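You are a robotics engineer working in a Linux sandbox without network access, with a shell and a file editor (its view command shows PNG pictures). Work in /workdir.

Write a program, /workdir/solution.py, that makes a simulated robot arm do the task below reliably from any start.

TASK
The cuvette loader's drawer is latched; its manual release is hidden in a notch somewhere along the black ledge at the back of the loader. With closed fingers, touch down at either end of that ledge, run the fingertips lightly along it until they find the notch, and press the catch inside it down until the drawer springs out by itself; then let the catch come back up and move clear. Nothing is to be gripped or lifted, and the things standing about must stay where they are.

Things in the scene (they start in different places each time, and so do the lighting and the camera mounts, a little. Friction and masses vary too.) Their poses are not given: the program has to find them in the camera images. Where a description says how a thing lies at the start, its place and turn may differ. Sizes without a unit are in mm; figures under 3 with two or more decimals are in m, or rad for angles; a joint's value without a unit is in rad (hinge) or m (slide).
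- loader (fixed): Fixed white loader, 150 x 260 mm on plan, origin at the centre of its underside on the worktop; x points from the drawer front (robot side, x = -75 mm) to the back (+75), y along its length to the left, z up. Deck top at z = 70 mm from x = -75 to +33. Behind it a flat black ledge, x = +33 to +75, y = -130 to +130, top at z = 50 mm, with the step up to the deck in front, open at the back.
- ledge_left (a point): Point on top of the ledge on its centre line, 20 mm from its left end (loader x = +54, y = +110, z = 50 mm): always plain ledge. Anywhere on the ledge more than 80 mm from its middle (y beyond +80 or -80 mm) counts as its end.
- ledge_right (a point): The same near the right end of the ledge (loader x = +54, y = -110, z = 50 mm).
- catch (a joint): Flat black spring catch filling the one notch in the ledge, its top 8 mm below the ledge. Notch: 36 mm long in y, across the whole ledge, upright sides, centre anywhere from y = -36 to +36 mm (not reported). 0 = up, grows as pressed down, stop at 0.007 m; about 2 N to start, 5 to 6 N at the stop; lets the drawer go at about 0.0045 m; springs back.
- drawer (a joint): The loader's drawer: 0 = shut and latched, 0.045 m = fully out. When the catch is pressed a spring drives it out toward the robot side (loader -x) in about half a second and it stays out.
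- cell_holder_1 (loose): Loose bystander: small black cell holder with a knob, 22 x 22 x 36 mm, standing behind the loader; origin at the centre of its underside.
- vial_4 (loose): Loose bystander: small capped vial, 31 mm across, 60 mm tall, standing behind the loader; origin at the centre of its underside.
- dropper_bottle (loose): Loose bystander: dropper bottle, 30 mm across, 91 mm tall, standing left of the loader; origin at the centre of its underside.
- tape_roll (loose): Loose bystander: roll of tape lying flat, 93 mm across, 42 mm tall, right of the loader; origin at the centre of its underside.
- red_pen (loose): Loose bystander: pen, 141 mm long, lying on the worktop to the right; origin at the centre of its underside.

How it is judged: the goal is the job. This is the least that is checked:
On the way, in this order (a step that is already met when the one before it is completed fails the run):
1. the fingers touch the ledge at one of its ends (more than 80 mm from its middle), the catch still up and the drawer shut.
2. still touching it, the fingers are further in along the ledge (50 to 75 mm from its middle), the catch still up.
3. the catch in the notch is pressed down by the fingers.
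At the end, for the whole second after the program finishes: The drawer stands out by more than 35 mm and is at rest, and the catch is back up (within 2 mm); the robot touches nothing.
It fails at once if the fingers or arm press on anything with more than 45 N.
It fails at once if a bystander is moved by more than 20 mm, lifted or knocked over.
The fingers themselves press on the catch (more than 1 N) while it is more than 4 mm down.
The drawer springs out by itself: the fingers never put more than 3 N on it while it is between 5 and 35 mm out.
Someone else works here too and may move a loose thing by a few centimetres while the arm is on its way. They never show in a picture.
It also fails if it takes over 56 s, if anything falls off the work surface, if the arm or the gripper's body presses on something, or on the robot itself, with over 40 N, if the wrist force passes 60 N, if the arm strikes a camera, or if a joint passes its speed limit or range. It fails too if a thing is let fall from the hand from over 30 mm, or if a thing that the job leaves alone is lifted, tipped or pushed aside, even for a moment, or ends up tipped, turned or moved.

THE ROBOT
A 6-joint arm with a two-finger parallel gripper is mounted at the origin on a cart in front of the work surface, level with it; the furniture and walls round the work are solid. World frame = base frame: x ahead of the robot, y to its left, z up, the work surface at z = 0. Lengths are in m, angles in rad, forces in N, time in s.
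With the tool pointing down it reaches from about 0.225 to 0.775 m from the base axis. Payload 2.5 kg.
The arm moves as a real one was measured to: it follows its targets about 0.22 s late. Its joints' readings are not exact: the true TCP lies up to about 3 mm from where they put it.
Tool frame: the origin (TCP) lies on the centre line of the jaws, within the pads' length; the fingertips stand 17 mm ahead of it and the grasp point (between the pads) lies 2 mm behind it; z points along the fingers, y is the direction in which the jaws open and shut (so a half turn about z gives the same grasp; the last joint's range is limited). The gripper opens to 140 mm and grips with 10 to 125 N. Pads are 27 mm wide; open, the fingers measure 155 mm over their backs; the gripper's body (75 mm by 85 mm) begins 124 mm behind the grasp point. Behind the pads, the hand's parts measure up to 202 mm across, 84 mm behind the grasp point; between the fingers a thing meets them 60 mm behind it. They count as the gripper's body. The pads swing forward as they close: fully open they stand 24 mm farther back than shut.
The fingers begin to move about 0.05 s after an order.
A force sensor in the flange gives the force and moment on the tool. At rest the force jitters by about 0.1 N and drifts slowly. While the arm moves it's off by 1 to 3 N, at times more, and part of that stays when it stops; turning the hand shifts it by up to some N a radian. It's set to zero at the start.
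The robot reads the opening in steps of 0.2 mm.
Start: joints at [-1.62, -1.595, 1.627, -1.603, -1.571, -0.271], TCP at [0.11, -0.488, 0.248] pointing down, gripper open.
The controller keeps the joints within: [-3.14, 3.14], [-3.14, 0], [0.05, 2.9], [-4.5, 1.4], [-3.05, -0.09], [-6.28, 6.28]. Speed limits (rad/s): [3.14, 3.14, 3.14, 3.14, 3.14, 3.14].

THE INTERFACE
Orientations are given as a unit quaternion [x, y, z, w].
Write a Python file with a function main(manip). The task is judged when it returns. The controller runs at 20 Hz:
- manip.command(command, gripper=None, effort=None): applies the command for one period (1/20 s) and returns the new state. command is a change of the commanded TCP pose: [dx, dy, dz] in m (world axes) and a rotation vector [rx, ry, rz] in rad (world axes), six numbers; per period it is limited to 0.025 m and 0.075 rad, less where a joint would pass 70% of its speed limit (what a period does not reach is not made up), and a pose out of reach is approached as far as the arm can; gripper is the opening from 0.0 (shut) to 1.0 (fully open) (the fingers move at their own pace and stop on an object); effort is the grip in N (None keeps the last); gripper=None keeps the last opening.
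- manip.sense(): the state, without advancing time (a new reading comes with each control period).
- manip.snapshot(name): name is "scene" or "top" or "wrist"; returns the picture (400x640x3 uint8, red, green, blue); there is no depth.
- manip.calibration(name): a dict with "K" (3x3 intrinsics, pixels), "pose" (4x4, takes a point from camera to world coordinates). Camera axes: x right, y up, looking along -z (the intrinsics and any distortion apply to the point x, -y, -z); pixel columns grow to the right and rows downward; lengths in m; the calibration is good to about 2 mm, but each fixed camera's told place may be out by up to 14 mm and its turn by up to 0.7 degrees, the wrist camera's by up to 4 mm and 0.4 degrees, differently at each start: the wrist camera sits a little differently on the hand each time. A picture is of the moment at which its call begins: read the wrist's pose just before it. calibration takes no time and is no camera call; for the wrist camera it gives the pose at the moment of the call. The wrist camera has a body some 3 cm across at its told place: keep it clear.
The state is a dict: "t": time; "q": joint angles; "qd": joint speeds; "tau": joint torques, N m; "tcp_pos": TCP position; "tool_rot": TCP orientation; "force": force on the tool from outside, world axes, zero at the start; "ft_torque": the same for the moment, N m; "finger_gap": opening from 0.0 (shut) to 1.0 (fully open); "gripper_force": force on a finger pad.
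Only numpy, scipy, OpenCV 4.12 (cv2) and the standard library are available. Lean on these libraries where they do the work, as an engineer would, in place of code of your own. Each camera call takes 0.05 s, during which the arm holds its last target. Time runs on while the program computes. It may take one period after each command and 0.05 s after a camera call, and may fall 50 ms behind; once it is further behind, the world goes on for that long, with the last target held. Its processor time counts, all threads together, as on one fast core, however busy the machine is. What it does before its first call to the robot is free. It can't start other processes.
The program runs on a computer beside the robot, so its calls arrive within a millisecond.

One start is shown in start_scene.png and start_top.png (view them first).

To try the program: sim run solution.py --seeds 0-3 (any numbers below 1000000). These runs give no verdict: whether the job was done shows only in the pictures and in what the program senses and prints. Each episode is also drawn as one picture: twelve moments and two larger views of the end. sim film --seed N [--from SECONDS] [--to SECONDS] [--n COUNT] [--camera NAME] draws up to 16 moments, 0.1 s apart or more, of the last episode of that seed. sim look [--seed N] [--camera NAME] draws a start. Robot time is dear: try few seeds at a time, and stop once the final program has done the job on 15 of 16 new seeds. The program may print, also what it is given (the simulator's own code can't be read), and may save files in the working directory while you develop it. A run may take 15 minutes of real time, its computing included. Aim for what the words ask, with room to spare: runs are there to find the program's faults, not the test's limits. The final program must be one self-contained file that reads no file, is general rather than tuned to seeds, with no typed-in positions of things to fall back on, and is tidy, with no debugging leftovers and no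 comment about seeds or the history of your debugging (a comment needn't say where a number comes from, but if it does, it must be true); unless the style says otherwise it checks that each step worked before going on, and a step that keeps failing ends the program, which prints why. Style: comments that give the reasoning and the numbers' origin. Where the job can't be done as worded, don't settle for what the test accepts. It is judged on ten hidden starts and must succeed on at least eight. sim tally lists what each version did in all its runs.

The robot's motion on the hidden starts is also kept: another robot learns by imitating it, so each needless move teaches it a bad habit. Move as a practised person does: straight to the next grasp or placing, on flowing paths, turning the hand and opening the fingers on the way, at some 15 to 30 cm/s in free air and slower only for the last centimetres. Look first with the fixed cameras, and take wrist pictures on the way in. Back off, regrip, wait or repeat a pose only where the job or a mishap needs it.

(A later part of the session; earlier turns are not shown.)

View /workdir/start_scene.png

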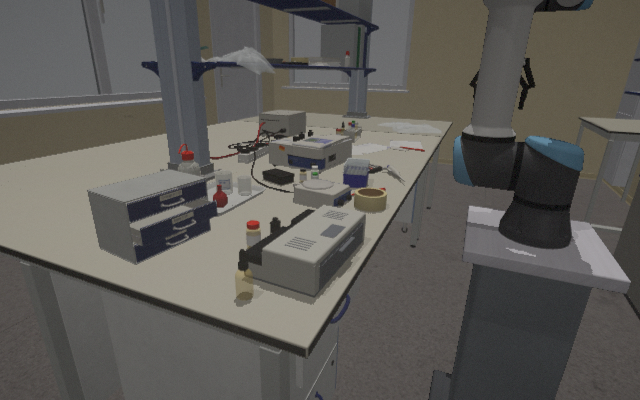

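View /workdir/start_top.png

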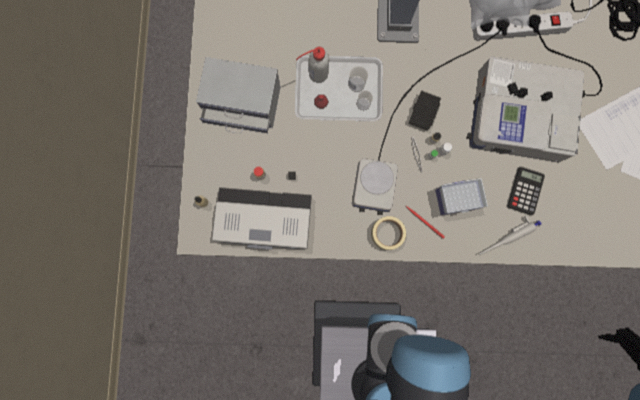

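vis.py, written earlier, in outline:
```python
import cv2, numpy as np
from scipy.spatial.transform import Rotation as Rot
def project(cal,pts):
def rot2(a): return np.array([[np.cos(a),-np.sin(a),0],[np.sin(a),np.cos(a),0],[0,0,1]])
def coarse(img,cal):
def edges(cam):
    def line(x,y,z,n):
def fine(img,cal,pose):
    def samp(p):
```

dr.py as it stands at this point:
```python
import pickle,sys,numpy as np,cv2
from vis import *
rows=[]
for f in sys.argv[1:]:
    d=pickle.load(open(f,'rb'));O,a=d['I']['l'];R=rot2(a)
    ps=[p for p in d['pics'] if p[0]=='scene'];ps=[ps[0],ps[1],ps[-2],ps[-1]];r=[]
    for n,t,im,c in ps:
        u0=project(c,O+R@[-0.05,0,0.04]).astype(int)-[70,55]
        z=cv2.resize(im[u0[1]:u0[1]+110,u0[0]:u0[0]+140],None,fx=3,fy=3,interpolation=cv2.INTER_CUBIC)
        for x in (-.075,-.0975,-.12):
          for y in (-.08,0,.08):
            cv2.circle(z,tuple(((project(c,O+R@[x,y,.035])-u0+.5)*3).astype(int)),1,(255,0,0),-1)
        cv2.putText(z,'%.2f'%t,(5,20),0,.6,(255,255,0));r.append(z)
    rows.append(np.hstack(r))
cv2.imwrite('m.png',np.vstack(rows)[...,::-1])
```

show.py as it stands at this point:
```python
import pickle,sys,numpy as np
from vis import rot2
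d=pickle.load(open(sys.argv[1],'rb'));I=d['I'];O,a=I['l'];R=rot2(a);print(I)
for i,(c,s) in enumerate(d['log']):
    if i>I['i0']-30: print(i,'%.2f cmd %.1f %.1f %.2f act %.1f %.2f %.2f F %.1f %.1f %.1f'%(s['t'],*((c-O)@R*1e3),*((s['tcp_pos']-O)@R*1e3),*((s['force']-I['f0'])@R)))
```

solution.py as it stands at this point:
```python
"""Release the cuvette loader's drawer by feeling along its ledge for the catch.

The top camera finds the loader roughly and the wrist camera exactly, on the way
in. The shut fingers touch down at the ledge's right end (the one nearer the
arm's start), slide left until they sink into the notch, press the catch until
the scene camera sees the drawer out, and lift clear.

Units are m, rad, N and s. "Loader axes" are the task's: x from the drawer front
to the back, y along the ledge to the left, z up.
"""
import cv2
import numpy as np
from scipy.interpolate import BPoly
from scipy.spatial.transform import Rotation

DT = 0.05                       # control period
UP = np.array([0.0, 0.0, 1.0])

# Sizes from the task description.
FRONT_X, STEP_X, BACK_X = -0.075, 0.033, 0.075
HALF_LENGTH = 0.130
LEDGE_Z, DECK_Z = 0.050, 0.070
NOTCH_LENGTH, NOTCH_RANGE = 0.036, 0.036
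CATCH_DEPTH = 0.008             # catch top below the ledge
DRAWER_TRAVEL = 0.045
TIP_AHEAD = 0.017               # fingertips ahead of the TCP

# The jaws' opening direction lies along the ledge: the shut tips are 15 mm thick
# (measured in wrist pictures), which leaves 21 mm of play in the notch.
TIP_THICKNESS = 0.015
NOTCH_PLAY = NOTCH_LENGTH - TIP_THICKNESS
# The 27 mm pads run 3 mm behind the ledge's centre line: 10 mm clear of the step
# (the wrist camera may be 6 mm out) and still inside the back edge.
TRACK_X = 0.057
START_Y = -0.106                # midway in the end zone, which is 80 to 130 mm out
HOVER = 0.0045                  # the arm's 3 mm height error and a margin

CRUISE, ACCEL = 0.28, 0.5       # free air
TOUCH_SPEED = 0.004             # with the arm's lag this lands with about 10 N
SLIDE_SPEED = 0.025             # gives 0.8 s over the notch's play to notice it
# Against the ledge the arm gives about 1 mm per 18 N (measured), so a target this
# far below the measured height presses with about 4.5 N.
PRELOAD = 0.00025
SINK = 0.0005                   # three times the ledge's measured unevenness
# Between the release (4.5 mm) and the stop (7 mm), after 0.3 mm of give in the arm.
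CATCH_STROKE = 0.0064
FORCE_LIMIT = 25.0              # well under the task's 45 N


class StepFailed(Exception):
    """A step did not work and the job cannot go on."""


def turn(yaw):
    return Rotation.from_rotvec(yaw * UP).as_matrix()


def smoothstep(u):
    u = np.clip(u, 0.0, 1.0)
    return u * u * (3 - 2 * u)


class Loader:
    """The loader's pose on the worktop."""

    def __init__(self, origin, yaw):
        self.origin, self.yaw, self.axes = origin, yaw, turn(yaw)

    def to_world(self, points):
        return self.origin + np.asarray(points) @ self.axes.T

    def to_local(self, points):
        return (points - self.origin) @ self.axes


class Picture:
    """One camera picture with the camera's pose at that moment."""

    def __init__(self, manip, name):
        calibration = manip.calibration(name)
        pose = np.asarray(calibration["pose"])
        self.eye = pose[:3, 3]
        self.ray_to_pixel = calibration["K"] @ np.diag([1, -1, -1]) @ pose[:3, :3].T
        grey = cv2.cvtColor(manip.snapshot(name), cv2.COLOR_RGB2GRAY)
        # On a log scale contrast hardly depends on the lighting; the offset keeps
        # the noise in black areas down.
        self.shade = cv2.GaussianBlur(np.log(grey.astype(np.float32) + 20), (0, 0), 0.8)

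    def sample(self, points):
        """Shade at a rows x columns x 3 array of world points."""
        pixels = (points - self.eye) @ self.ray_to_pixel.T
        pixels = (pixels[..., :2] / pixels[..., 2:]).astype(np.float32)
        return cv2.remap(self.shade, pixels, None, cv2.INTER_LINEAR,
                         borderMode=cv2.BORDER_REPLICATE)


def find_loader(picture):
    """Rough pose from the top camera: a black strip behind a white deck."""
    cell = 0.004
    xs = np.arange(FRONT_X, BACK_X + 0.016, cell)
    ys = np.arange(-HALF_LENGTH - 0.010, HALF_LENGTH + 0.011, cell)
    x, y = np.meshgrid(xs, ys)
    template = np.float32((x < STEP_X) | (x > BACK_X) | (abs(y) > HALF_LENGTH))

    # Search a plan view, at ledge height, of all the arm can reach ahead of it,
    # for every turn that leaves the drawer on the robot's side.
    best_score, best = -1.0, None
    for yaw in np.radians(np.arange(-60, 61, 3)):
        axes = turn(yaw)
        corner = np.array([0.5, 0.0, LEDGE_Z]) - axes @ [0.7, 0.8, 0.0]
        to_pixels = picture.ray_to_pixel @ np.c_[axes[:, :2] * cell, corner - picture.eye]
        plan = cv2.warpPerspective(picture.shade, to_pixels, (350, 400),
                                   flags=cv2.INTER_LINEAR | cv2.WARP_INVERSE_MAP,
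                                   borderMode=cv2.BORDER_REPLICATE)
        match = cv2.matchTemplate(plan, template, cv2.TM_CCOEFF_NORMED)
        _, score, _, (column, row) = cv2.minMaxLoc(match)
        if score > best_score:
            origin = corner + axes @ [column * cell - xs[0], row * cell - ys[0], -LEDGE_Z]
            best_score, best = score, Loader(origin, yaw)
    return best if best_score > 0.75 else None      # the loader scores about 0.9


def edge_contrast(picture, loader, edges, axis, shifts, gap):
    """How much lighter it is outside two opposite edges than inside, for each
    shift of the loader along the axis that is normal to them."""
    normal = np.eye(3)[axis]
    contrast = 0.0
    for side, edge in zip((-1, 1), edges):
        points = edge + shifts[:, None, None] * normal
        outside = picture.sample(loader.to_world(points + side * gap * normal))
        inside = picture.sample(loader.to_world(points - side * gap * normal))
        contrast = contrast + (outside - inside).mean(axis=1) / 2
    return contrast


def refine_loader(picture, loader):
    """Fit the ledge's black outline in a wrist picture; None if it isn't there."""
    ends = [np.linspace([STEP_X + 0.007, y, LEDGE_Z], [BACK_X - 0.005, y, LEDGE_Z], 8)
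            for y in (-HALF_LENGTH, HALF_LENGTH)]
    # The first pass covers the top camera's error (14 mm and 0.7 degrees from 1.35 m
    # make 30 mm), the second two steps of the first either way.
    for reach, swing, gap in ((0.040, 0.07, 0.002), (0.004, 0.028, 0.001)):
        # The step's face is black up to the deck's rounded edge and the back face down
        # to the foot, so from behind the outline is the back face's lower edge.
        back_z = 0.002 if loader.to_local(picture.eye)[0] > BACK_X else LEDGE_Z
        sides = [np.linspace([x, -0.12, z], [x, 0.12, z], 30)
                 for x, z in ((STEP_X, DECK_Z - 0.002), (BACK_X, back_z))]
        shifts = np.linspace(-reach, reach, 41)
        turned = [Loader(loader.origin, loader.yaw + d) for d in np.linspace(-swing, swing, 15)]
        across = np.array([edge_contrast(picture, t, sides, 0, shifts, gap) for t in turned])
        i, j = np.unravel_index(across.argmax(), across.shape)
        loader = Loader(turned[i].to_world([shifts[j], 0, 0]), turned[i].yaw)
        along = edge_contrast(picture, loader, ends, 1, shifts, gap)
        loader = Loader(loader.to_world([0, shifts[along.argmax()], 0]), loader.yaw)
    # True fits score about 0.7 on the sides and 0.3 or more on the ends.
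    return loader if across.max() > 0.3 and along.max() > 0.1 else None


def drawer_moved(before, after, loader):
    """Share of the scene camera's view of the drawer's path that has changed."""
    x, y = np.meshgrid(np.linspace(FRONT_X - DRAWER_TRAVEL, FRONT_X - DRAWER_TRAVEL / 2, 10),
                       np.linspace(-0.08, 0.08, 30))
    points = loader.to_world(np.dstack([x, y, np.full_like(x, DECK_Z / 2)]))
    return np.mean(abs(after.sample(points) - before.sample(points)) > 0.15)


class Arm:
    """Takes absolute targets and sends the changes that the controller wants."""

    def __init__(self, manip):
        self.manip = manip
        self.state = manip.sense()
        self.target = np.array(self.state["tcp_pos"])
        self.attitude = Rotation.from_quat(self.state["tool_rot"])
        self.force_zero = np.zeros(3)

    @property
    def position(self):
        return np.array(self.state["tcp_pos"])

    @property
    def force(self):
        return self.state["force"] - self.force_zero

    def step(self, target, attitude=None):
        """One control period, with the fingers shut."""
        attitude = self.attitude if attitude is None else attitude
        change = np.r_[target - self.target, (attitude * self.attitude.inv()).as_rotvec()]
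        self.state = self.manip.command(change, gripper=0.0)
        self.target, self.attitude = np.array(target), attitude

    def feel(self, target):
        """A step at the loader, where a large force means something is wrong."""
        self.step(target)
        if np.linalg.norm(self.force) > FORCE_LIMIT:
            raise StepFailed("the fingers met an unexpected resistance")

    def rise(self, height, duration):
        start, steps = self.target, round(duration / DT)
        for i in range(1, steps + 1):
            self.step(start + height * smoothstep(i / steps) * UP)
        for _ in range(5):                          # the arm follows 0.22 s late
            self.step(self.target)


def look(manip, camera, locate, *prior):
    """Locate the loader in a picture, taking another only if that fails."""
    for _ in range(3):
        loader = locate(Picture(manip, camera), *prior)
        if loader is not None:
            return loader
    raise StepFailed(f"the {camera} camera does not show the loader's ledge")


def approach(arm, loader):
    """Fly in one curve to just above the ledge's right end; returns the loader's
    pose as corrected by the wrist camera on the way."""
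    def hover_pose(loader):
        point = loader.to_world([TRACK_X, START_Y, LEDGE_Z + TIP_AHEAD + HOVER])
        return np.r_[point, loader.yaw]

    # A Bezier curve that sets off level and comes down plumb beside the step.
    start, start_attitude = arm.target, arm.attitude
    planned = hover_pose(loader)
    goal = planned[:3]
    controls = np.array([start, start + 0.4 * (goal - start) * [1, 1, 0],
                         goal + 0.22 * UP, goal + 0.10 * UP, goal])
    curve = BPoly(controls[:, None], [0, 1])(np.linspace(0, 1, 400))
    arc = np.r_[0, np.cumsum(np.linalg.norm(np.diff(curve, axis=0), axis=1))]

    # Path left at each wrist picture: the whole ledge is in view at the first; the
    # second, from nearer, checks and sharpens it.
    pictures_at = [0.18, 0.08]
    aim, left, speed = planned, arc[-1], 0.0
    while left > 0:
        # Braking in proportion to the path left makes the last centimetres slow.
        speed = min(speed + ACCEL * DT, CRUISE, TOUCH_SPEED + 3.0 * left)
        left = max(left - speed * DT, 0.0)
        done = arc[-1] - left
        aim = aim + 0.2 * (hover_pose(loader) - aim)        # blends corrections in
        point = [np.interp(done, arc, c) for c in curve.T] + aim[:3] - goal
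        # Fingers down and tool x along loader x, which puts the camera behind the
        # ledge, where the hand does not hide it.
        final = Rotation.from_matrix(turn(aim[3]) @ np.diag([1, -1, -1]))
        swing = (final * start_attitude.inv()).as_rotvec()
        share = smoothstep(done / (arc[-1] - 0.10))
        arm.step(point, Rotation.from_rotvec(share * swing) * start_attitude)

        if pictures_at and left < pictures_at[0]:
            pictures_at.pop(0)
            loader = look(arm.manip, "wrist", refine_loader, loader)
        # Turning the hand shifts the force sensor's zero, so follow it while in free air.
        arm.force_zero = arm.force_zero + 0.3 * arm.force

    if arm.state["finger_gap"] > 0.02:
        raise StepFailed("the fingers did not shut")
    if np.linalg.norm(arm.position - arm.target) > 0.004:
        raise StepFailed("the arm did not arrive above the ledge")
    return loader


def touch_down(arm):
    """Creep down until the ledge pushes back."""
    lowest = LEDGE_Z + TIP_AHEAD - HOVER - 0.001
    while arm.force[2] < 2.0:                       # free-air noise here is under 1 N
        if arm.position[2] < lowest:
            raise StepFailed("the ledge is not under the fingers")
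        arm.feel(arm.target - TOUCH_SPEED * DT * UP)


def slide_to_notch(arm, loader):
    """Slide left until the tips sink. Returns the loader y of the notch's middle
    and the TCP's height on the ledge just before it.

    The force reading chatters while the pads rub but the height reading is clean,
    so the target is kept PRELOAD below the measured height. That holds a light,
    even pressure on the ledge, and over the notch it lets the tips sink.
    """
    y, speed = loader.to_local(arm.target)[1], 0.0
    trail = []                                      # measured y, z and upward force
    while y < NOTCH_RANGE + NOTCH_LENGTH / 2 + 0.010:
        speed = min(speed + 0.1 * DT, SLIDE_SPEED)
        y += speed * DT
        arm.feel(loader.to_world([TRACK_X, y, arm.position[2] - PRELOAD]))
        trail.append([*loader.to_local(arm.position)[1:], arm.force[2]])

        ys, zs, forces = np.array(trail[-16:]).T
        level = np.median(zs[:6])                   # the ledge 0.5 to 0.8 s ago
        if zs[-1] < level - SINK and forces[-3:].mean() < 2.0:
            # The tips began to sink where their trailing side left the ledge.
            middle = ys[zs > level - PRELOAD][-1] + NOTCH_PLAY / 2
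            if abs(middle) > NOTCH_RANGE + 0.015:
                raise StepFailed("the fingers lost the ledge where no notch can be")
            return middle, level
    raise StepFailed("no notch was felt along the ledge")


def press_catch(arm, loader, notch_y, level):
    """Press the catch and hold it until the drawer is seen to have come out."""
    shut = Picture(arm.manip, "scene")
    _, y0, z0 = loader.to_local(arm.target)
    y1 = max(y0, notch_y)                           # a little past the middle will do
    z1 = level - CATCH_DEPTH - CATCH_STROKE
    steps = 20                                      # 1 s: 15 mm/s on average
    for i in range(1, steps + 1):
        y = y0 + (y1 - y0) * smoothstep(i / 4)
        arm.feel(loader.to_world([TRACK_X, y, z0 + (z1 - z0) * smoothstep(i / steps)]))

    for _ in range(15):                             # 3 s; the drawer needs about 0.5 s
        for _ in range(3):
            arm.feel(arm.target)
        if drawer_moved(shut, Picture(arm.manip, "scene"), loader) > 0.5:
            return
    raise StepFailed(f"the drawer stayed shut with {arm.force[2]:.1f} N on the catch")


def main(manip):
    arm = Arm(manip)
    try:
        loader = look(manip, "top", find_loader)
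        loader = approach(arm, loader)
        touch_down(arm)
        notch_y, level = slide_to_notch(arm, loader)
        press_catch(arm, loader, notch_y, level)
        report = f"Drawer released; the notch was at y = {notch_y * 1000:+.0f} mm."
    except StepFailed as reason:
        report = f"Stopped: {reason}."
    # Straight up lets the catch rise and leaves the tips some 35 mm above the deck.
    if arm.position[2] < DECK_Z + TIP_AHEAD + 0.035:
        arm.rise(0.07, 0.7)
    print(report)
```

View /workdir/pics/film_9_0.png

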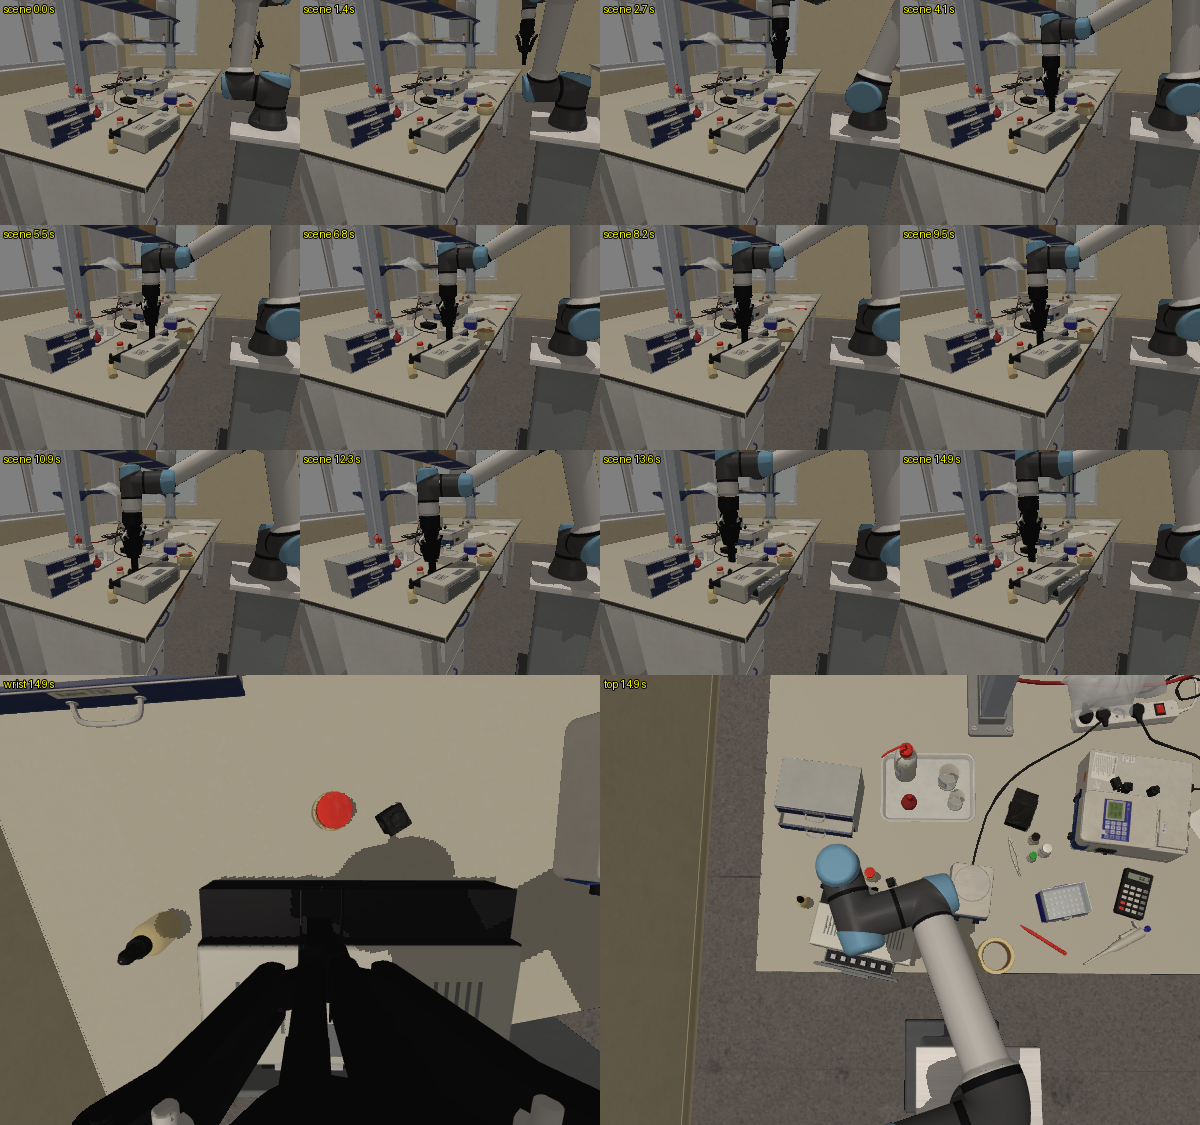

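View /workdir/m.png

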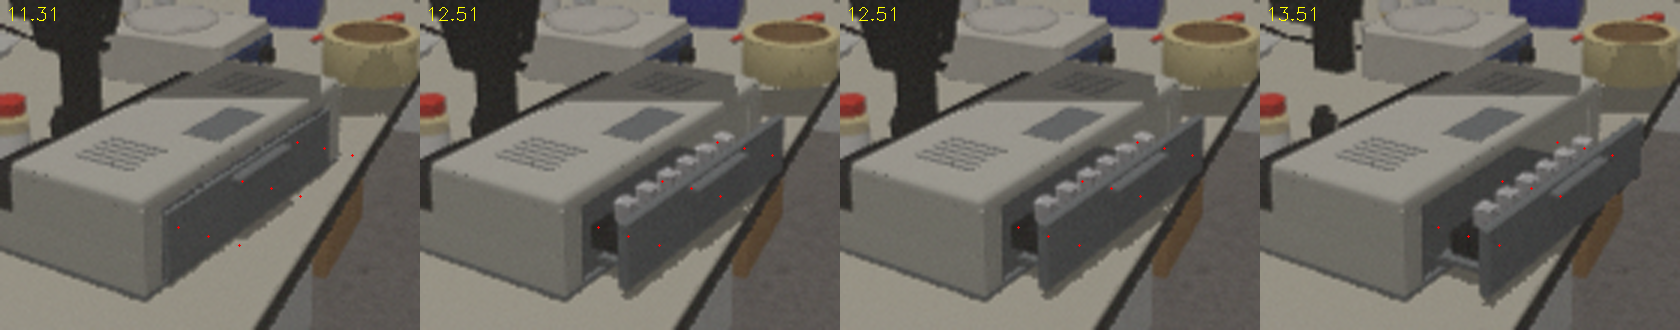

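```bash
cd /workdir; cat solution.py > ex3.py; cat >> ex3.py <<'E'
def main(m):
    arm=Arm(m);l=approach(arm,look(m,'top',find_loader));touch_down(arm)
    A0=arm.attitude
    def run(tag,sg,v,pre=PRELOAD):
        y=l.to_local(arm.target)[1];F=[]
        for i in range(int(0.045/v/DT)):
            y+=sg*v*DT;arm.feel(l.to_world([TRACK_X,y,arm.position[2]-pre]));F.append(arm.force@l.axes)
        for i in range(6): arm.feel(arm.target)
        F=np.array(F[10:]);print(tag,sg,v,'mean',F.mean(0).round(1),'std',F.std(0).round(1),'Fz',F[:,2].min().round(1),F[:,2].max().round(1),arm.state['gripper_force'])
    run('def',1,.025);run('def',-1,.025)
    for e in (125,10):
        arm.rise(0.004,0.2);m.command(np.zeros(6),gripper=0.0,effort=e);arm.rise(-0.002,0.2);touch_down(arm)
        run(e,1,.025);run(e,-1,.025)
    m.command(np.zeros(6),gripper=0.0,effort=60)
    for deg in (3,10):
        arm.rise(0.005,0.2)
        for i in range(4): arm.step(arm.target,Rotation.from_rotvec(-l.axes[:,0]*np.radians(deg if deg==3 else 7)/4)*arm.attitude)
        arm.rise(-0.002,0.2);touch_down(arm)
        run('tilt%d'%deg,1,.025);run('tilt%d'%deg,-1,.025)
    arm.rise(0.05,.6)
E
sim run ex3.py --seeds 0
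```

```text
seed 0: ran (35.37 s, 0.12 s of it while the program computed)
  peaks (forces smoothed over 0.04 s; joint_speed as a share of its limit): {'wrist_N': 16.79, 'joint_speed': 0.27}
  printed:
    def 1 0.025 mean [-0.6 -6.4  5.8] std [0.3 1.8 1.2] Fz 4.0 7.8 2.2565019539615605
    def -1 0.025 mean [0.4 1.7 2.1] std [0.8 2.2 1.1] Fz 0.5 4.4 0.9257073650951497
    125 1 0.025 mean [ 0.2 -6.2  3.3] std [0.6 1.1 2.4] Fz 0.7 7.8 2.317746468615951
    125 -1 0.025 mean [0.3 1.9 2.1] std [0.8 2.3 1. ] Fz 0.8 4.0 0.849720362584776
    10 1 0.025 mean [-0.1 -6.5  3.6] std [0.7 1.  2.2] Fz 1.1 7.4 2.2659829987969715
    10 -1 0.025 mean [0.5 1.8 2. ] std [0.7 2.2 1. ] Fz 0.8 3.9 0.4997886660518702
    tilt3 1 0.025 mean [-0.1 -4.4  3.8] std [0.4 0.3 0.3] Fz 3.1 4.3 2.1582445155945607
    tilt3 -1 0.025 mean [-0.   2.6  2.1] std [0.3 0.2 0.4] Fz 1.4 2.9 1.1692835757003195
    tilt10 1 0.025 mean [ 0.1 -4.2  3.2] std [0.3 0.3 0.3] Fz 2.5 3.7 1.951135474118928
    tilt10 -1 0.025 mean [0.  2.9 1.9] std [0.2 0.3 0.3] Fz 1.5 2.4 1.2636133553212403
seed 0 drawn, picture: /workdir/pics/film_10_0.png
1 run
```

```bash
cd /workdir; python3 - <<'E'
s=open('solution.py').read()
def rep(a,b):
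    global s
    assert s.count(a)==1,a
    s=s.replace(a,b)
rep('''HOVER = 0.0045                  # the arm's 3 mm height error and a margin
''','''HOVER = 0.0045                  # the arm's 3 mm height error and a margin
# Laid flat the rubber tips judder. Leaning back they glide on their trailing edge,
# like a ski, and drop cleanly when that edge reaches the notch.
LEAN = np.radians(3)
''')
rep('''        final = Rotation.from_matrix(turn(aim[3]) @ np.diag([1, -1, -1]))
''','''        final = Rotation.from_euler("xz", [np.pi + LEAN, aim[3]])
''')
rep('''def drawer_moved(before, after, loader):
    """Share of the scene camera's view of the drawer's path that has changed."""
    x, y = np.meshgrid(np.linspace(FRONT_X - DRAWER_TRAVEL, FRONT_X - DRAWER_TRAVEL / 2, 10),
                       np.linspace(-0.08, 0.08, 30))
''','''def drawer_change(before, after, loader):
    """Share of the drawer's path that looks different in two scene pictures."""
    x, y = np.meshgrid(np.linspace(FRONT_X - DRAWER_TRAVEL - 0.010, FRONT_X, 25),
                       np.linspace(-0.09, 0.09, 40))
''')
rep('''    for _ in range(15):                             # 3 s; the drawer needs about 0.5 s
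        for _ in range(3):
            arm.feel(arm.target)
        if drawer_moved(shut, Picture(arm.manip, "scene"), loader) > 0.5:
            return
''','''    # The drawer is out once its path looks changed and has stopped changing.
    previous = shut
    for _ in range(20):                             # 3 s; the drawer needs about 0.5 s
        for _ in range(2):
            arm.feel(arm.target)
        now = Picture(arm.manip, "scene")
        if drawer_change(shut, now, loader) > 0.25 and drawer_change(previous, now, loader) < 0.1:
            return
        previous = now
''')
open('solution.py','w').write(s)
h=open('harness.txt').read().replace('drawer_moved','drawer_change').replace('np.round(r,3)','round(float(r),2)')
open('harness.txt','w').write(h)
E
cat > summ.py <<'E'
import pickle,sys,numpy as np
from vis import rot2
import cv2
rows=[]
for f in sys.argv[1:]:
    d=pickle.load(open(f,'rb'));I=d['I'];O,a=I['l'];R=rot2(a)
    P=np.array([(s['tcp_pos']-O)@R*1e3 for c,s in d['log']]);F=np.array([(s['force']-I['f0'])@R for c,s in d['log']]);T=np.array([s['t'] for c,s in d['log']])
    i0,i1,i2=I['i0'],I['i1'],I['i2'];lv=I['n'][1]*1e3
    sl=slice(i1+12,i2-12)
    deep=np.where(P[:,2]<lv-12)[0]
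    print(f[6:-4],'yaw %.0f corr %s touchz %.2f tF %.1f slide Fz %.1f±%.1f min %.1f Fy %.1f zrange %.2f notch %.1f press y %.1f depth %.2f F %s hold %.2f freeF %.1f T %.1f'%(np.degrees(a),((O-I['co'][0])[:2]*1e3).round(),P[i1,2],F[i1-1:i1+10,2].max(),F[sl,2].mean(),F[sl,2].std(),F[sl,2].min(),F[sl,1].mean(),np.ptp(P[sl,2]),I['n'][0]*1e3,P[deep[-1],1],lv-8-P[:,2].min(),F[P[:,2].argmin()].round(1),T[deep[-1]]-T[deep[0]],abs(F[i0:i1-2,2]).max(),T[-1]))
    im=np.full((200,900,3),255,np.uint8)
    for v,c in ((100-(P[:,2]-lv)*60,(255,0,0)),(180-F[:,2]*10,(0,0,255))):
        cv2.polylines(im,[np.c_[(P[i1:i2+8,1]+110)*5.5,v[i1:i2+8]].astype(np.int32)],False,c)
    cv2.line(im,(0,180),(900,180),(150,150,150));rows.append(im)
if len(rows)%2: rows.append(rows[0]*0)
cv2.imwrite('tr.png',np.vstack([np.hstack(rows[i:i+2]) for i in range(0,len(rows),2)]))
E
rm d/run_*; cat solution.py harness.txt > t.py; sim run t.py --seeds 1-4; python3 summ.py d/run_*; python3 dr.py d/run_*
```

View /workdir/m.png

View /workdir/tr.png

```text
seed 1: ran (13.87 s, 0.12 s of it while the program computed)
  peaks (forces smoothed over 0.04 s; joint_speed as a share of its limit): {'wrist_N': 7.03, 'joint_speed': 0.24}
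  printed:
    Drawer released; the notch was at y = -7 mm.
    d/run_0.4956_0.2853.pkl [0.42, 0.42, 0.6, 0.72, 0.62, 0.41, 0.62, 0.0]
seed 2: ran (14.85 s, 0.1 s of it while the program computed)
  peaks (forces smoothed over 0.04 s; joint_speed as a share of its limit): {'wrist_N': 12.21, 'joint_speed': 0.26}
  printed:
    Drawer released; the notch was at y = +22 mm.
    d/run_0.4854_0.3016.pkl [0.67, 0.67, 0.79, 0.79, 0.77, 0.17, 0.77, 0.0]
seed 3: ran (13.99 s, 0.09 s of it while the program computed)
  peaks (forces smoothed over 0.04 s; joint_speed as a share of its limit): {'wrist_N': 8.57, 'joint_speed': 0.25}
  printed:
    Drawer released; the notch was at y = -6 mm.
    d/run_0.5016_0.3325.pkl [0.63, 0.63, 0.88, 0.71, 0.89, 0.32, 0.9, 0.0]
seed 4: ran (13.89 s, 0.09 s of it while the program computed)
  peaks (forces smoothed over 0.04 s; joint_speed as a share of its limit): {'wrist_N': 13.98, 'joint_speed': 0.27}
  printed:
    Drawer released; the notch was at y = -5 mm.
    d/run_0.4616_0.3435.pkl [0.64, 0.64, 0.89, 0.68, 0.87, 0.11, 0.87, 0.0]
seed 1 drawn, picture: /workdir/pics/film_14_1.png
seed 2 drawn, picture: /workdir/pics/film_14_2.png
seed 3 drawn, picture: /workdir/pics/film_14_3.png
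seed 4 drawn, picture: /workdir/pics/film_14_4.png
4 run
0.4616_0.3435 yaw -10 corr [ 7. -3.] touchz 68.71 tF 10.7 slide Fz 3.6±0.8 min -0.4 Fy -4.1 zrange 0.21 notch -4.7 press y -2.2 depth 6.05 F [-1.5 -0.7  4.9] hold 0.80 freeF 0.6 T 12.5
0.4854_0.3016 yaw -10 corr [-18.  -6.] touchz 68.70 tF 9.9 slide Fz 3.0±0.7 min -0.3 Fy -4.1 zrange 0.20 notch 21.6 press y 24.0 depth 6.06 F [-1.  -1.4  3.9] hold 0.80 freeF 0.5 T 13.4
0.4956_0.2853 yaw 12 corr [  5. -13.] touchz 68.76 tF 7.2 slide Fz 2.0±0.5 min 0.2 Fy -2.6 zrange 0.21 notch -7.2 press y -4.8 depth 6.05 F [-0.8 -0.7  4. ] hold 0.80 freeF 0.6 T 12.5
0.5016_0.3325 yaw 3 corr [-3. 17.] touchz 68.77 tF 6.7 slide Fz 2.2±0.6 min -0.4 Fy -3.2 zrange 0.20 notch -5.9 press y -3.5 depth 6.02 F [-1.1 -1.   3.8] hold 0.80 freeF 0.5 T 12.6
```

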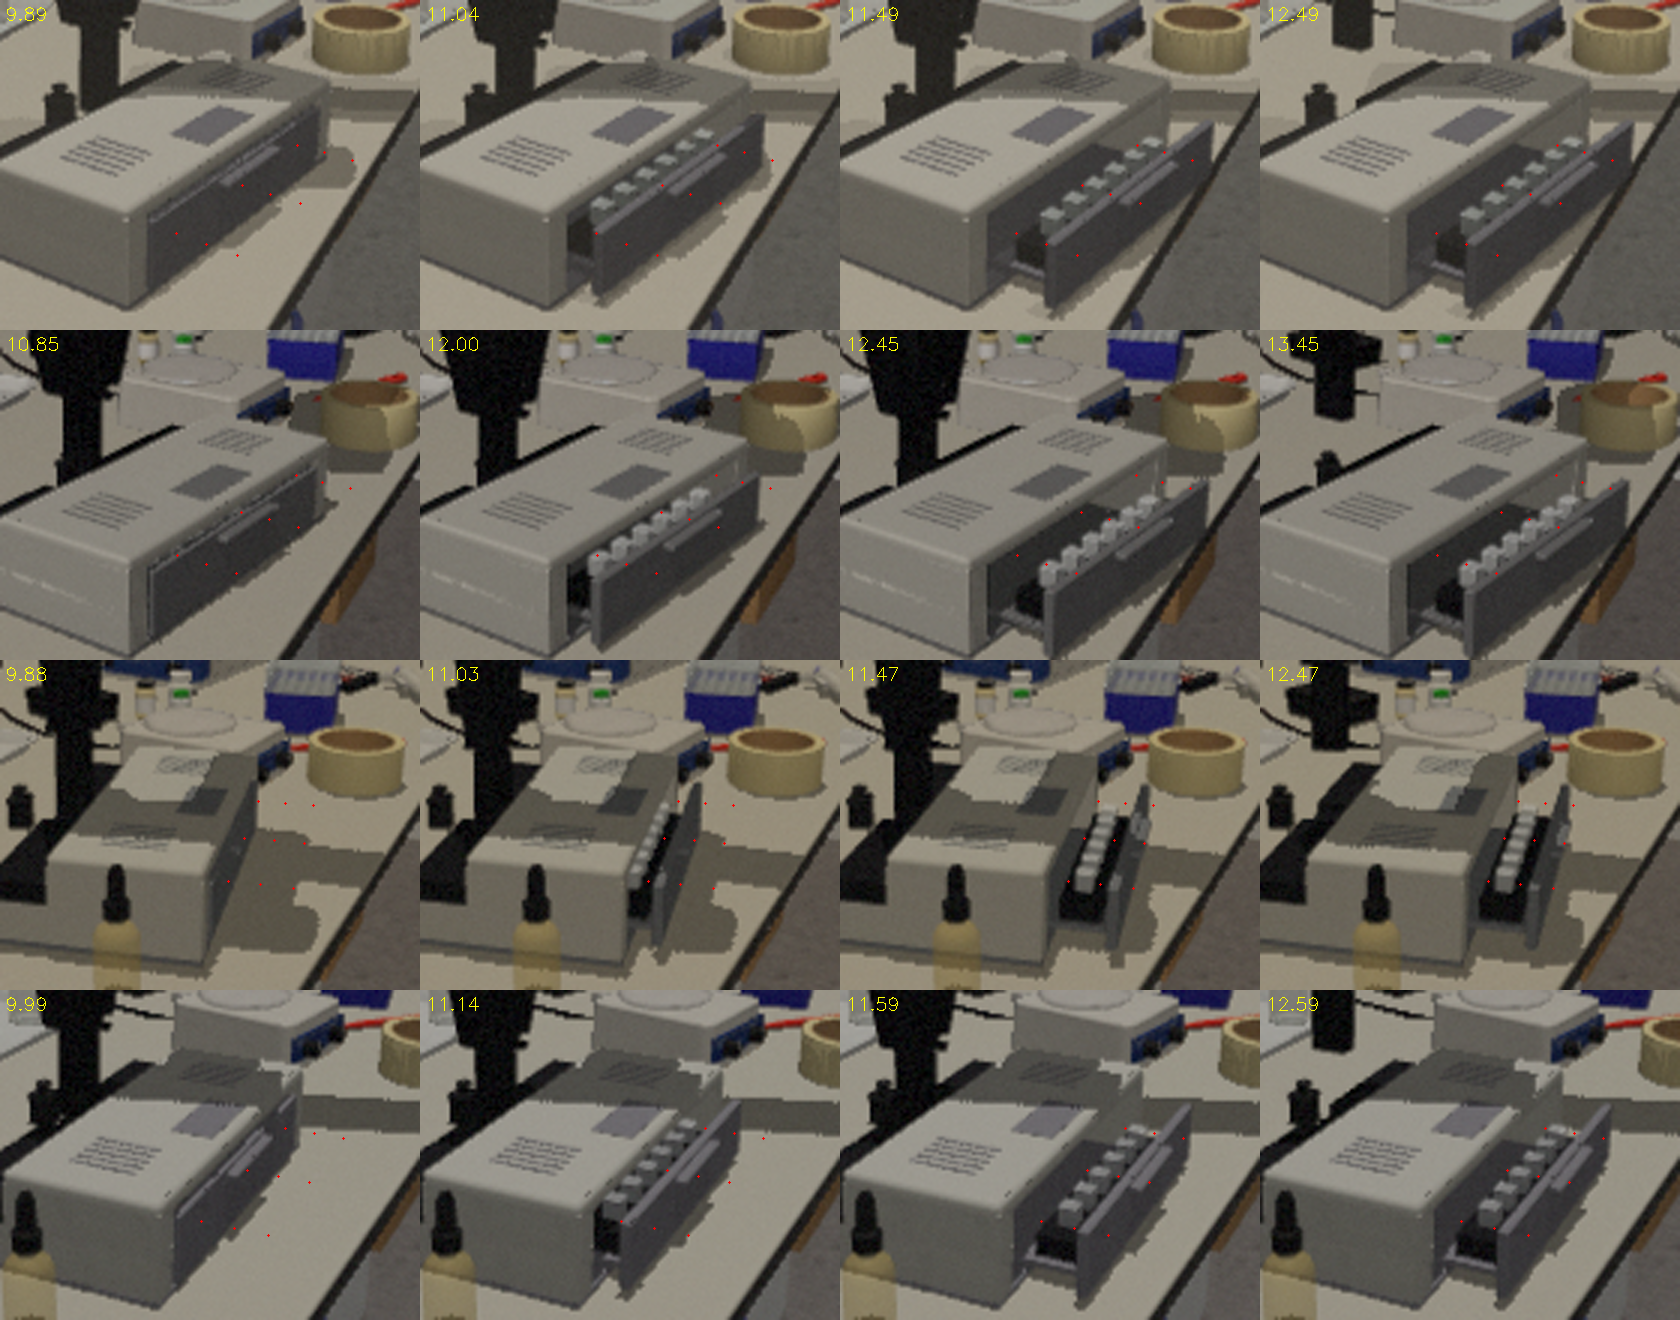

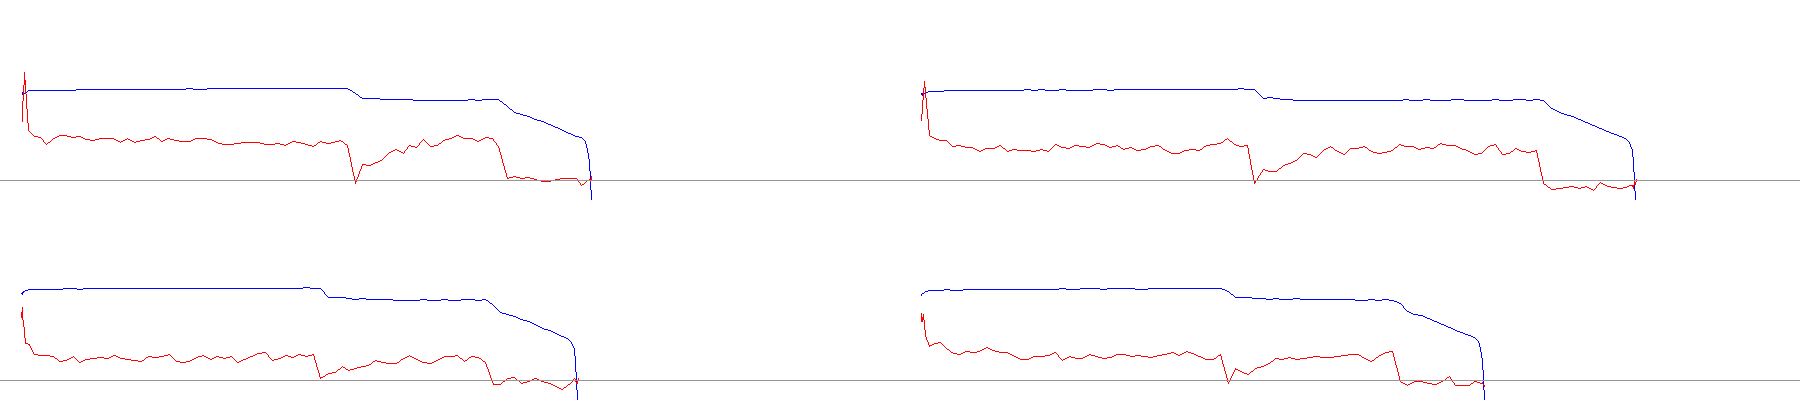

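```bash
cd /workdir; python3 - <<'E'
s=open('solution.py').read()
def rep(a,b):
    global s
    assert s.count(a)==1,a
    s=s.replace(a,b)
rep('''# Against the ledge the arm gives about 1 mm per 18 N (measured), so a target this
# far below the measured height presses with about 4.5 N.
PRELOAD = 0.00025
SINK = 0.0005                   # three times the ledge's measured unevenness
''','''# Sliding on the ledge the arm pushes 8 to 15 N per mm of target below it (measured;
# softer at long reach), so this makes 3 to 5 N.
PRELOAD = 0.00035
SINK = 0.0005                   # well beyond the ledge's measured unevenness of 0.2 mm
''')
rep('''    def feel(self, target):
        """A step at the loader, where a large force means something is wrong."""
        self.step(target)
''','''    def feel(self, target, attitude=None):
        """A step that stops the job if the hand runs into something."""
        self.step(target, attitude)
''')
rep('''        start, steps = self.target, round(duration / DT)
''','''        """Lift straight up from where the hand is, which also sheds any load."""
        start, steps = self.position, round(duration / DT)
''')
rep("        arm.step(point, Rotation","        arm.feel(point, Rotation")
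rep('''    # Path left at each wrist picture: the whole ledge is in view at the first; the
    # second, from nearer, checks and sharpens it.
    pictures_at = [0.18, 0.08]
''','''    # Path left at each wrist picture. The first takes out the top camera's error early;
    # the second is sharper and must succeed, as the tips are still well above the deck.
    first_look, last_look = 0.18, 0.08
''')
rep('''        left = max(left - speed * DT, 0.0)
''','''        before, left = left, max(left - speed * DT, 0.0)
''')
rep('''        if pictures_at and left < pictures_at[0]:
            pictures_at.pop(0)
            loader''','''        if left < first_look <= before:
            loader = refine_loader(Picture(arm.manip, "wrist"), loader) or loader
        if left < last_look <= before:
            loader''')
a=s.index('    The force reading chatters');b=s.index('def press_catch')
s=s[:a]+'''    The force reading drifts by newtons in motion but the height reading is clean,
    so the target is kept PRELOAD below the measured height. That holds a light,
    even pressure on the ledge, and over the notch it lets the tips sink.
    """
    farthest = NOTCH_RANGE + NOTCH_PLAY / 2 + 0.010     # 10 mm for camera error and lag
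    y, speed = loader.to_local(arm.target)[1], 0.0
    trail = []                                      # measured y and z
    while y < farthest:
        speed = min(speed + 0.1 * DT, SLIDE_SPEED)  # up to speed in a quarter second
        y += speed * DT
        arm.feel(loader.to_world([TRACK_X, y, arm.position[2] - PRELOAD]))
        trail.append(loader.to_local(arm.position)[1:])

        ys, zs = np.array(trail[-16:]).T
        level = np.median(zs[:6])                   # the ledge 0.5 to 0.8 s ago
        if zs[-1] > level - SINK:
            continue
        if ys[-1] > -farthest:
            # The tips began to sink where their trailing edge left the ledge.
            return ys[zs > level - SINK / 2][-1] + NOTCH_PLAY / 2, level
        # No notch lies this far out, so the touch was a false reading: land again.
        touch_down(arm)
        trail, speed = [], 0.0
    raise StepFailed("no notch was felt along the ledge")


'''+s[b:]
rep('''    """Creep down until the ledge pushes back."""
''','''    """Creep down until the ledge pushes back."""
''')
rep('''    # The drawer is out once its path looks changed and has stopped changing.
''','''    # The drawer is out once its path looks changed (an open drawer alters 60 to 90 %
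    # of it) and has stopped changing.
''')
open('solution.py','w').write(s)
E
cat >> harness.txt <<'E'
_ec=edge_contrast;SC=[]
def edge_contrast(p,l,e,ax,sh,g):
    r=_ec(p,l,e,ax,sh,g)
    if g==0.001:
        if ax==0: SC.append(r.max())
        else: print('fit %.2f %.2f'%(max(SC),r.max()),end='; ');SC.clear()
    return r
E
cat solution.py harness.txt > t.py
cp t.py t2.py; cat >> t2.py <<'E'
_first=[True]
def touch_down(arm):
    if _first: _first.pop(); print('injected false touch'); return
    print('re-land at',arm.position.round(4)); _td(arm)
E
rm d/run_*; sim run t2.py --seeds 6;  python3 show.py d/run_* | sed -n '28,85p'
```

```text
seed 6: ran (14.29 s, 0.09 s of it while the program computed)
  peaks (forces smoothed over 0.04 s; joint_speed as a share of its limit): {'wrist_N': 11.4, 'joint_speed': 0.25}
  printed:
    fit 0.80 0.39; fit 0.91 0.43; injected false touch
    re-land at [0.5525 0.2157 0.0718]
    Drawer released; the notch was at y = +8 mm.
    d/run_0.5031_0.3083.pkl [0.46, 0.46, 0.77, 0.66, 0.75, 0.04]
seed 6 drawn, picture: /workdir/pics/film_15_6.png
1 run
87 4.64 cmd 57.0 -106.0 71.99 act 57.0 -106.03 74.26 F 0.3 0.1 -0.1
88 4.69 cmd 57.0 -106.0 71.72 act 57.0 -106.03 73.64 F -0.1 0.0 0.0
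89 4.74 cmd 57.0 -106.0 71.50 act 57.0 -106.01 73.13 F -0.2 0.0 0.1
90 4.79 cmd 57.0 -105.8 72.78 act 57.0 -106.01 72.68 F -0.1 -0.2 0.2
91 4.84 cmd 57.0 -105.3 72.33 act 57.0 -106.00 72.38 F -0.0 -0.1 -0.4
92 4.89 cmd 57.0 -104.5 72.03 act 57.0 -105.92 72.33 F 0.0 0.2 -0.2
93 4.94 cmd 57.0 -103.5 71.98 act 57.0 -105.72 72.32 F -0.1 -0.2 0.1
94 4.99 cmd 57.0 -102.3 71.97 act 57.0 -105.37 72.26 F -0.3 -0.1 -0.3
95 5.04 cmd 57.0 -101.0 71.91 act 57.0 -104.83 72.19 F -0.2 0.2 -0.3
96 5.09 cmd 57.0 -99.8 71.84 act 57.0 -104.10 72.12 F -0.3 -0.2 -0.3
97 5.14 cmd 57.0 -98.5 71.77 act 57.0 -103.21 72.06 F -0.3 -0.2 -0.6
98 5.19 cmd 57.0 -97.3 71.71 act 57.0 -102.21 71.99 F -0.0 -0.2 -0.5
99 5.24 cmd 57.0 -96.0 71.64 act 57.0 -101.11 71.92 F -0.2 -0.7 -0.3
100 5.29 cmd 57.0 -94.8 71.57 act 57.0 -99.97 71.86 F -0.1 0.0 -0.1
101 5.34 cmd 57.0 -93.5 71.51 act 57.0 -98.79 71.79 F -0.3 0.2 -0.5
102 5.39 cmd 57.0 -93.5 71.31 act 57.0 -97.58 71.73 F -0.3 0.1 -0.2
103 5.44 cmd 57.0 -93.5 71.11 act 57.0 -96.43 71.66 F 0.4 0.6 0.1
104 5.49 cmd 57.0 -93.5 70.91 act 57.0 -95.51 71.56 F 0.2 -0.2 0.4
105 5.54 cmd 57.0 -93.5 70.71 act 57.0 -94.84 71.42 F 0.0 -0.2 0.3
106 5.59 cmd 57.0 -93.5 70.51 act 57.0 -94.39 71.28 F 0.2 -0.3 0.2
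107 5.64 cmd 57.0 -93.5 70.31 act 57.0 -94.08 71.11 F 0.2 -0.1 -0.2
108 5.69 cmd 57.0 -93.5 70.11 act 57.0 -93.87 70.94 F 0.2 -0.2 0.3
109 5.74 cmd 57.0 -93.5 69.91 act 57.0 -93.75 70.75 F 0.2 -0.2 0.1
110 5.79 cmd 57.0 -93.5 69.71 act 57.0 -93.65 70.56 F -0.2 -0.4 -0.1
111 5.84 cmd 57.0 -93.5 69.51 act 57.0 -93.60 70.36 F 0.1 -0.2 -0.0
112 5.89 cmd 57.0 -93.5 69.31 act 57.0 -93.56 70.17 F 0.5 -0.4 -0.3
113 5.94 cmd 57.0 -93.5 69.11 act 57.0 -93.55 69.97 F 0.1 -0.1 -0.1
114 5.99 cmd 57.0 -93.5 68.91 act 57.0 -93.53 69.77 F 0.2 0.3 -0.4
115 6.04 cmd 57.0 -93.5 68.71 act 57.0 -93.52 69.57 F 0.3 0.1 -0.5
116 6.09 cmd 57.0 -93.5 68.51 act 57.0 -93.51 69.38 F 0.3 -0.1 0.3
117 6.14 cmd 57.0 -93.5 68.31 act 57.0 -93.51 69.17 F 0.4 0.4 -0.2
118 6.19 cmd 57.0 -93.5 68.11 act 57.0 -93.51 68.97 F 0.1 0.1 -0.3
119 6.24 cmd 57.0 -93.5 67.91 act 57.0 -93.51 68.80 F -0.6 0.4 3.1
120 6.29 cmd 57.0 -93.3 68.45 act 57.0 -93.50 68.75 F -2.0 -0.3 5.9
121 6.34 cmd 57.0 -92.8 68.40 act 57.1 -93.50 68.73 F -2.8 -0.7 7.1
122 6.39 cmd 57.0 -92.0 68.38 act 57.1 -93.45 68.74 F -2.9 -1.5 6.8
123 6.44 cmd 57.0 -91.0 68.39 act 57.1 -93.35 68.74 F -3.2 -2.5 7.2
124 6.49 cmd 57.0 -89.8 68.39 act 57.1 -93.20 68.74 F -3.7 -4.8 7.8
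125 6.54 cmd 57.0 -88.5 68.39 act 57.1 -93.01 68.74 F -4.5 -8.4 8.1
126 6.59 cmd 57.0 -87.3 68.39 act 57.3 -92.23 68.79 F -0.5 -4.4 4.5
127 6.64 cmd 57.0 -86.0 68.44 act 57.4 -91.28 68.78 F -0.6 -4.8 4.4
128 6.69 cmd 57.0 -84.8 68.43 act 57.4 -90.26 68.78 F 0.0 -4.7 4.3
129 6.74 cmd 57.0 -83.5 68.43 act 57.4 -89.15 68.78 F 0.5 -4.0 4.4
130 6.79 cmd 57.0 -82.3 68.43 act 57.4 -88.00 68.78 F 0.4 -4.0 4.7
131 6.84 cmd 57.0 -81.0 68.43 act 57.4 -86.80 68.78 F 0.5 -4.2 4.0
132 6.89 cmd 57.0 -79.8 68.43 act 57.4 -85.60 68.78 F 0.1 -4.4 4.3
133 6.94 cmd 57.0 -78.5 68.43 act 57.4 -84.37 68.79 F 0.4 -3.8 4.3
134 6.99 cmd 57.0 -77.3 68.44 act 57.4 -83.14 68.79 F -0.1 -4.2 4.3
135 7.04 cmd 57.0 -76.0 68.44 act 57.4 -81.90 68.80 F -0.5 -4.1 4.3
136 7.09 cmd 57.0 -74.8 68.45 act 57.4 -80.65 68.79 F -0.4 -4.1 4.2
137 7.14 cmd 57.0 -73.5 68.44 act 57.4 -79.41 68.79 F 0.1 -4.4 4.2
138 7.19 cmd 57.0 -72.3 68.44 act 57.4 -78.15 68.79 F 0.1 -4.5 4.4
139 7.24 cmd 57.0 -71.0 68.44 act 57.4 -76.90 68.79 F -0.2 -4.1 4.0
140 7.29 cmd 57.0 -69.8 68.44 act 57.4 -75.65 68.79 F 0.2 -3.9 4.6
141 7.34 cmd 57.0 -68.5 68.44 act 57.4 -74.40 68.79 F 0.1 -4.3 4.5
142 7.39 cmd 57.0 -67.3 68.44 act 57.4 -73.16 68.79 F 0.1 -4.1 4.4
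143 7.44 cmd 57.0 -66.0 68.44 act 57.4 -71.91 68.80 F 0.4 -4.3 4.4
144 7.49 cmd 57.0 -64.8 68.45 act 57.4 -70.66 68.79 F 0.3 -4.6 4.0
```

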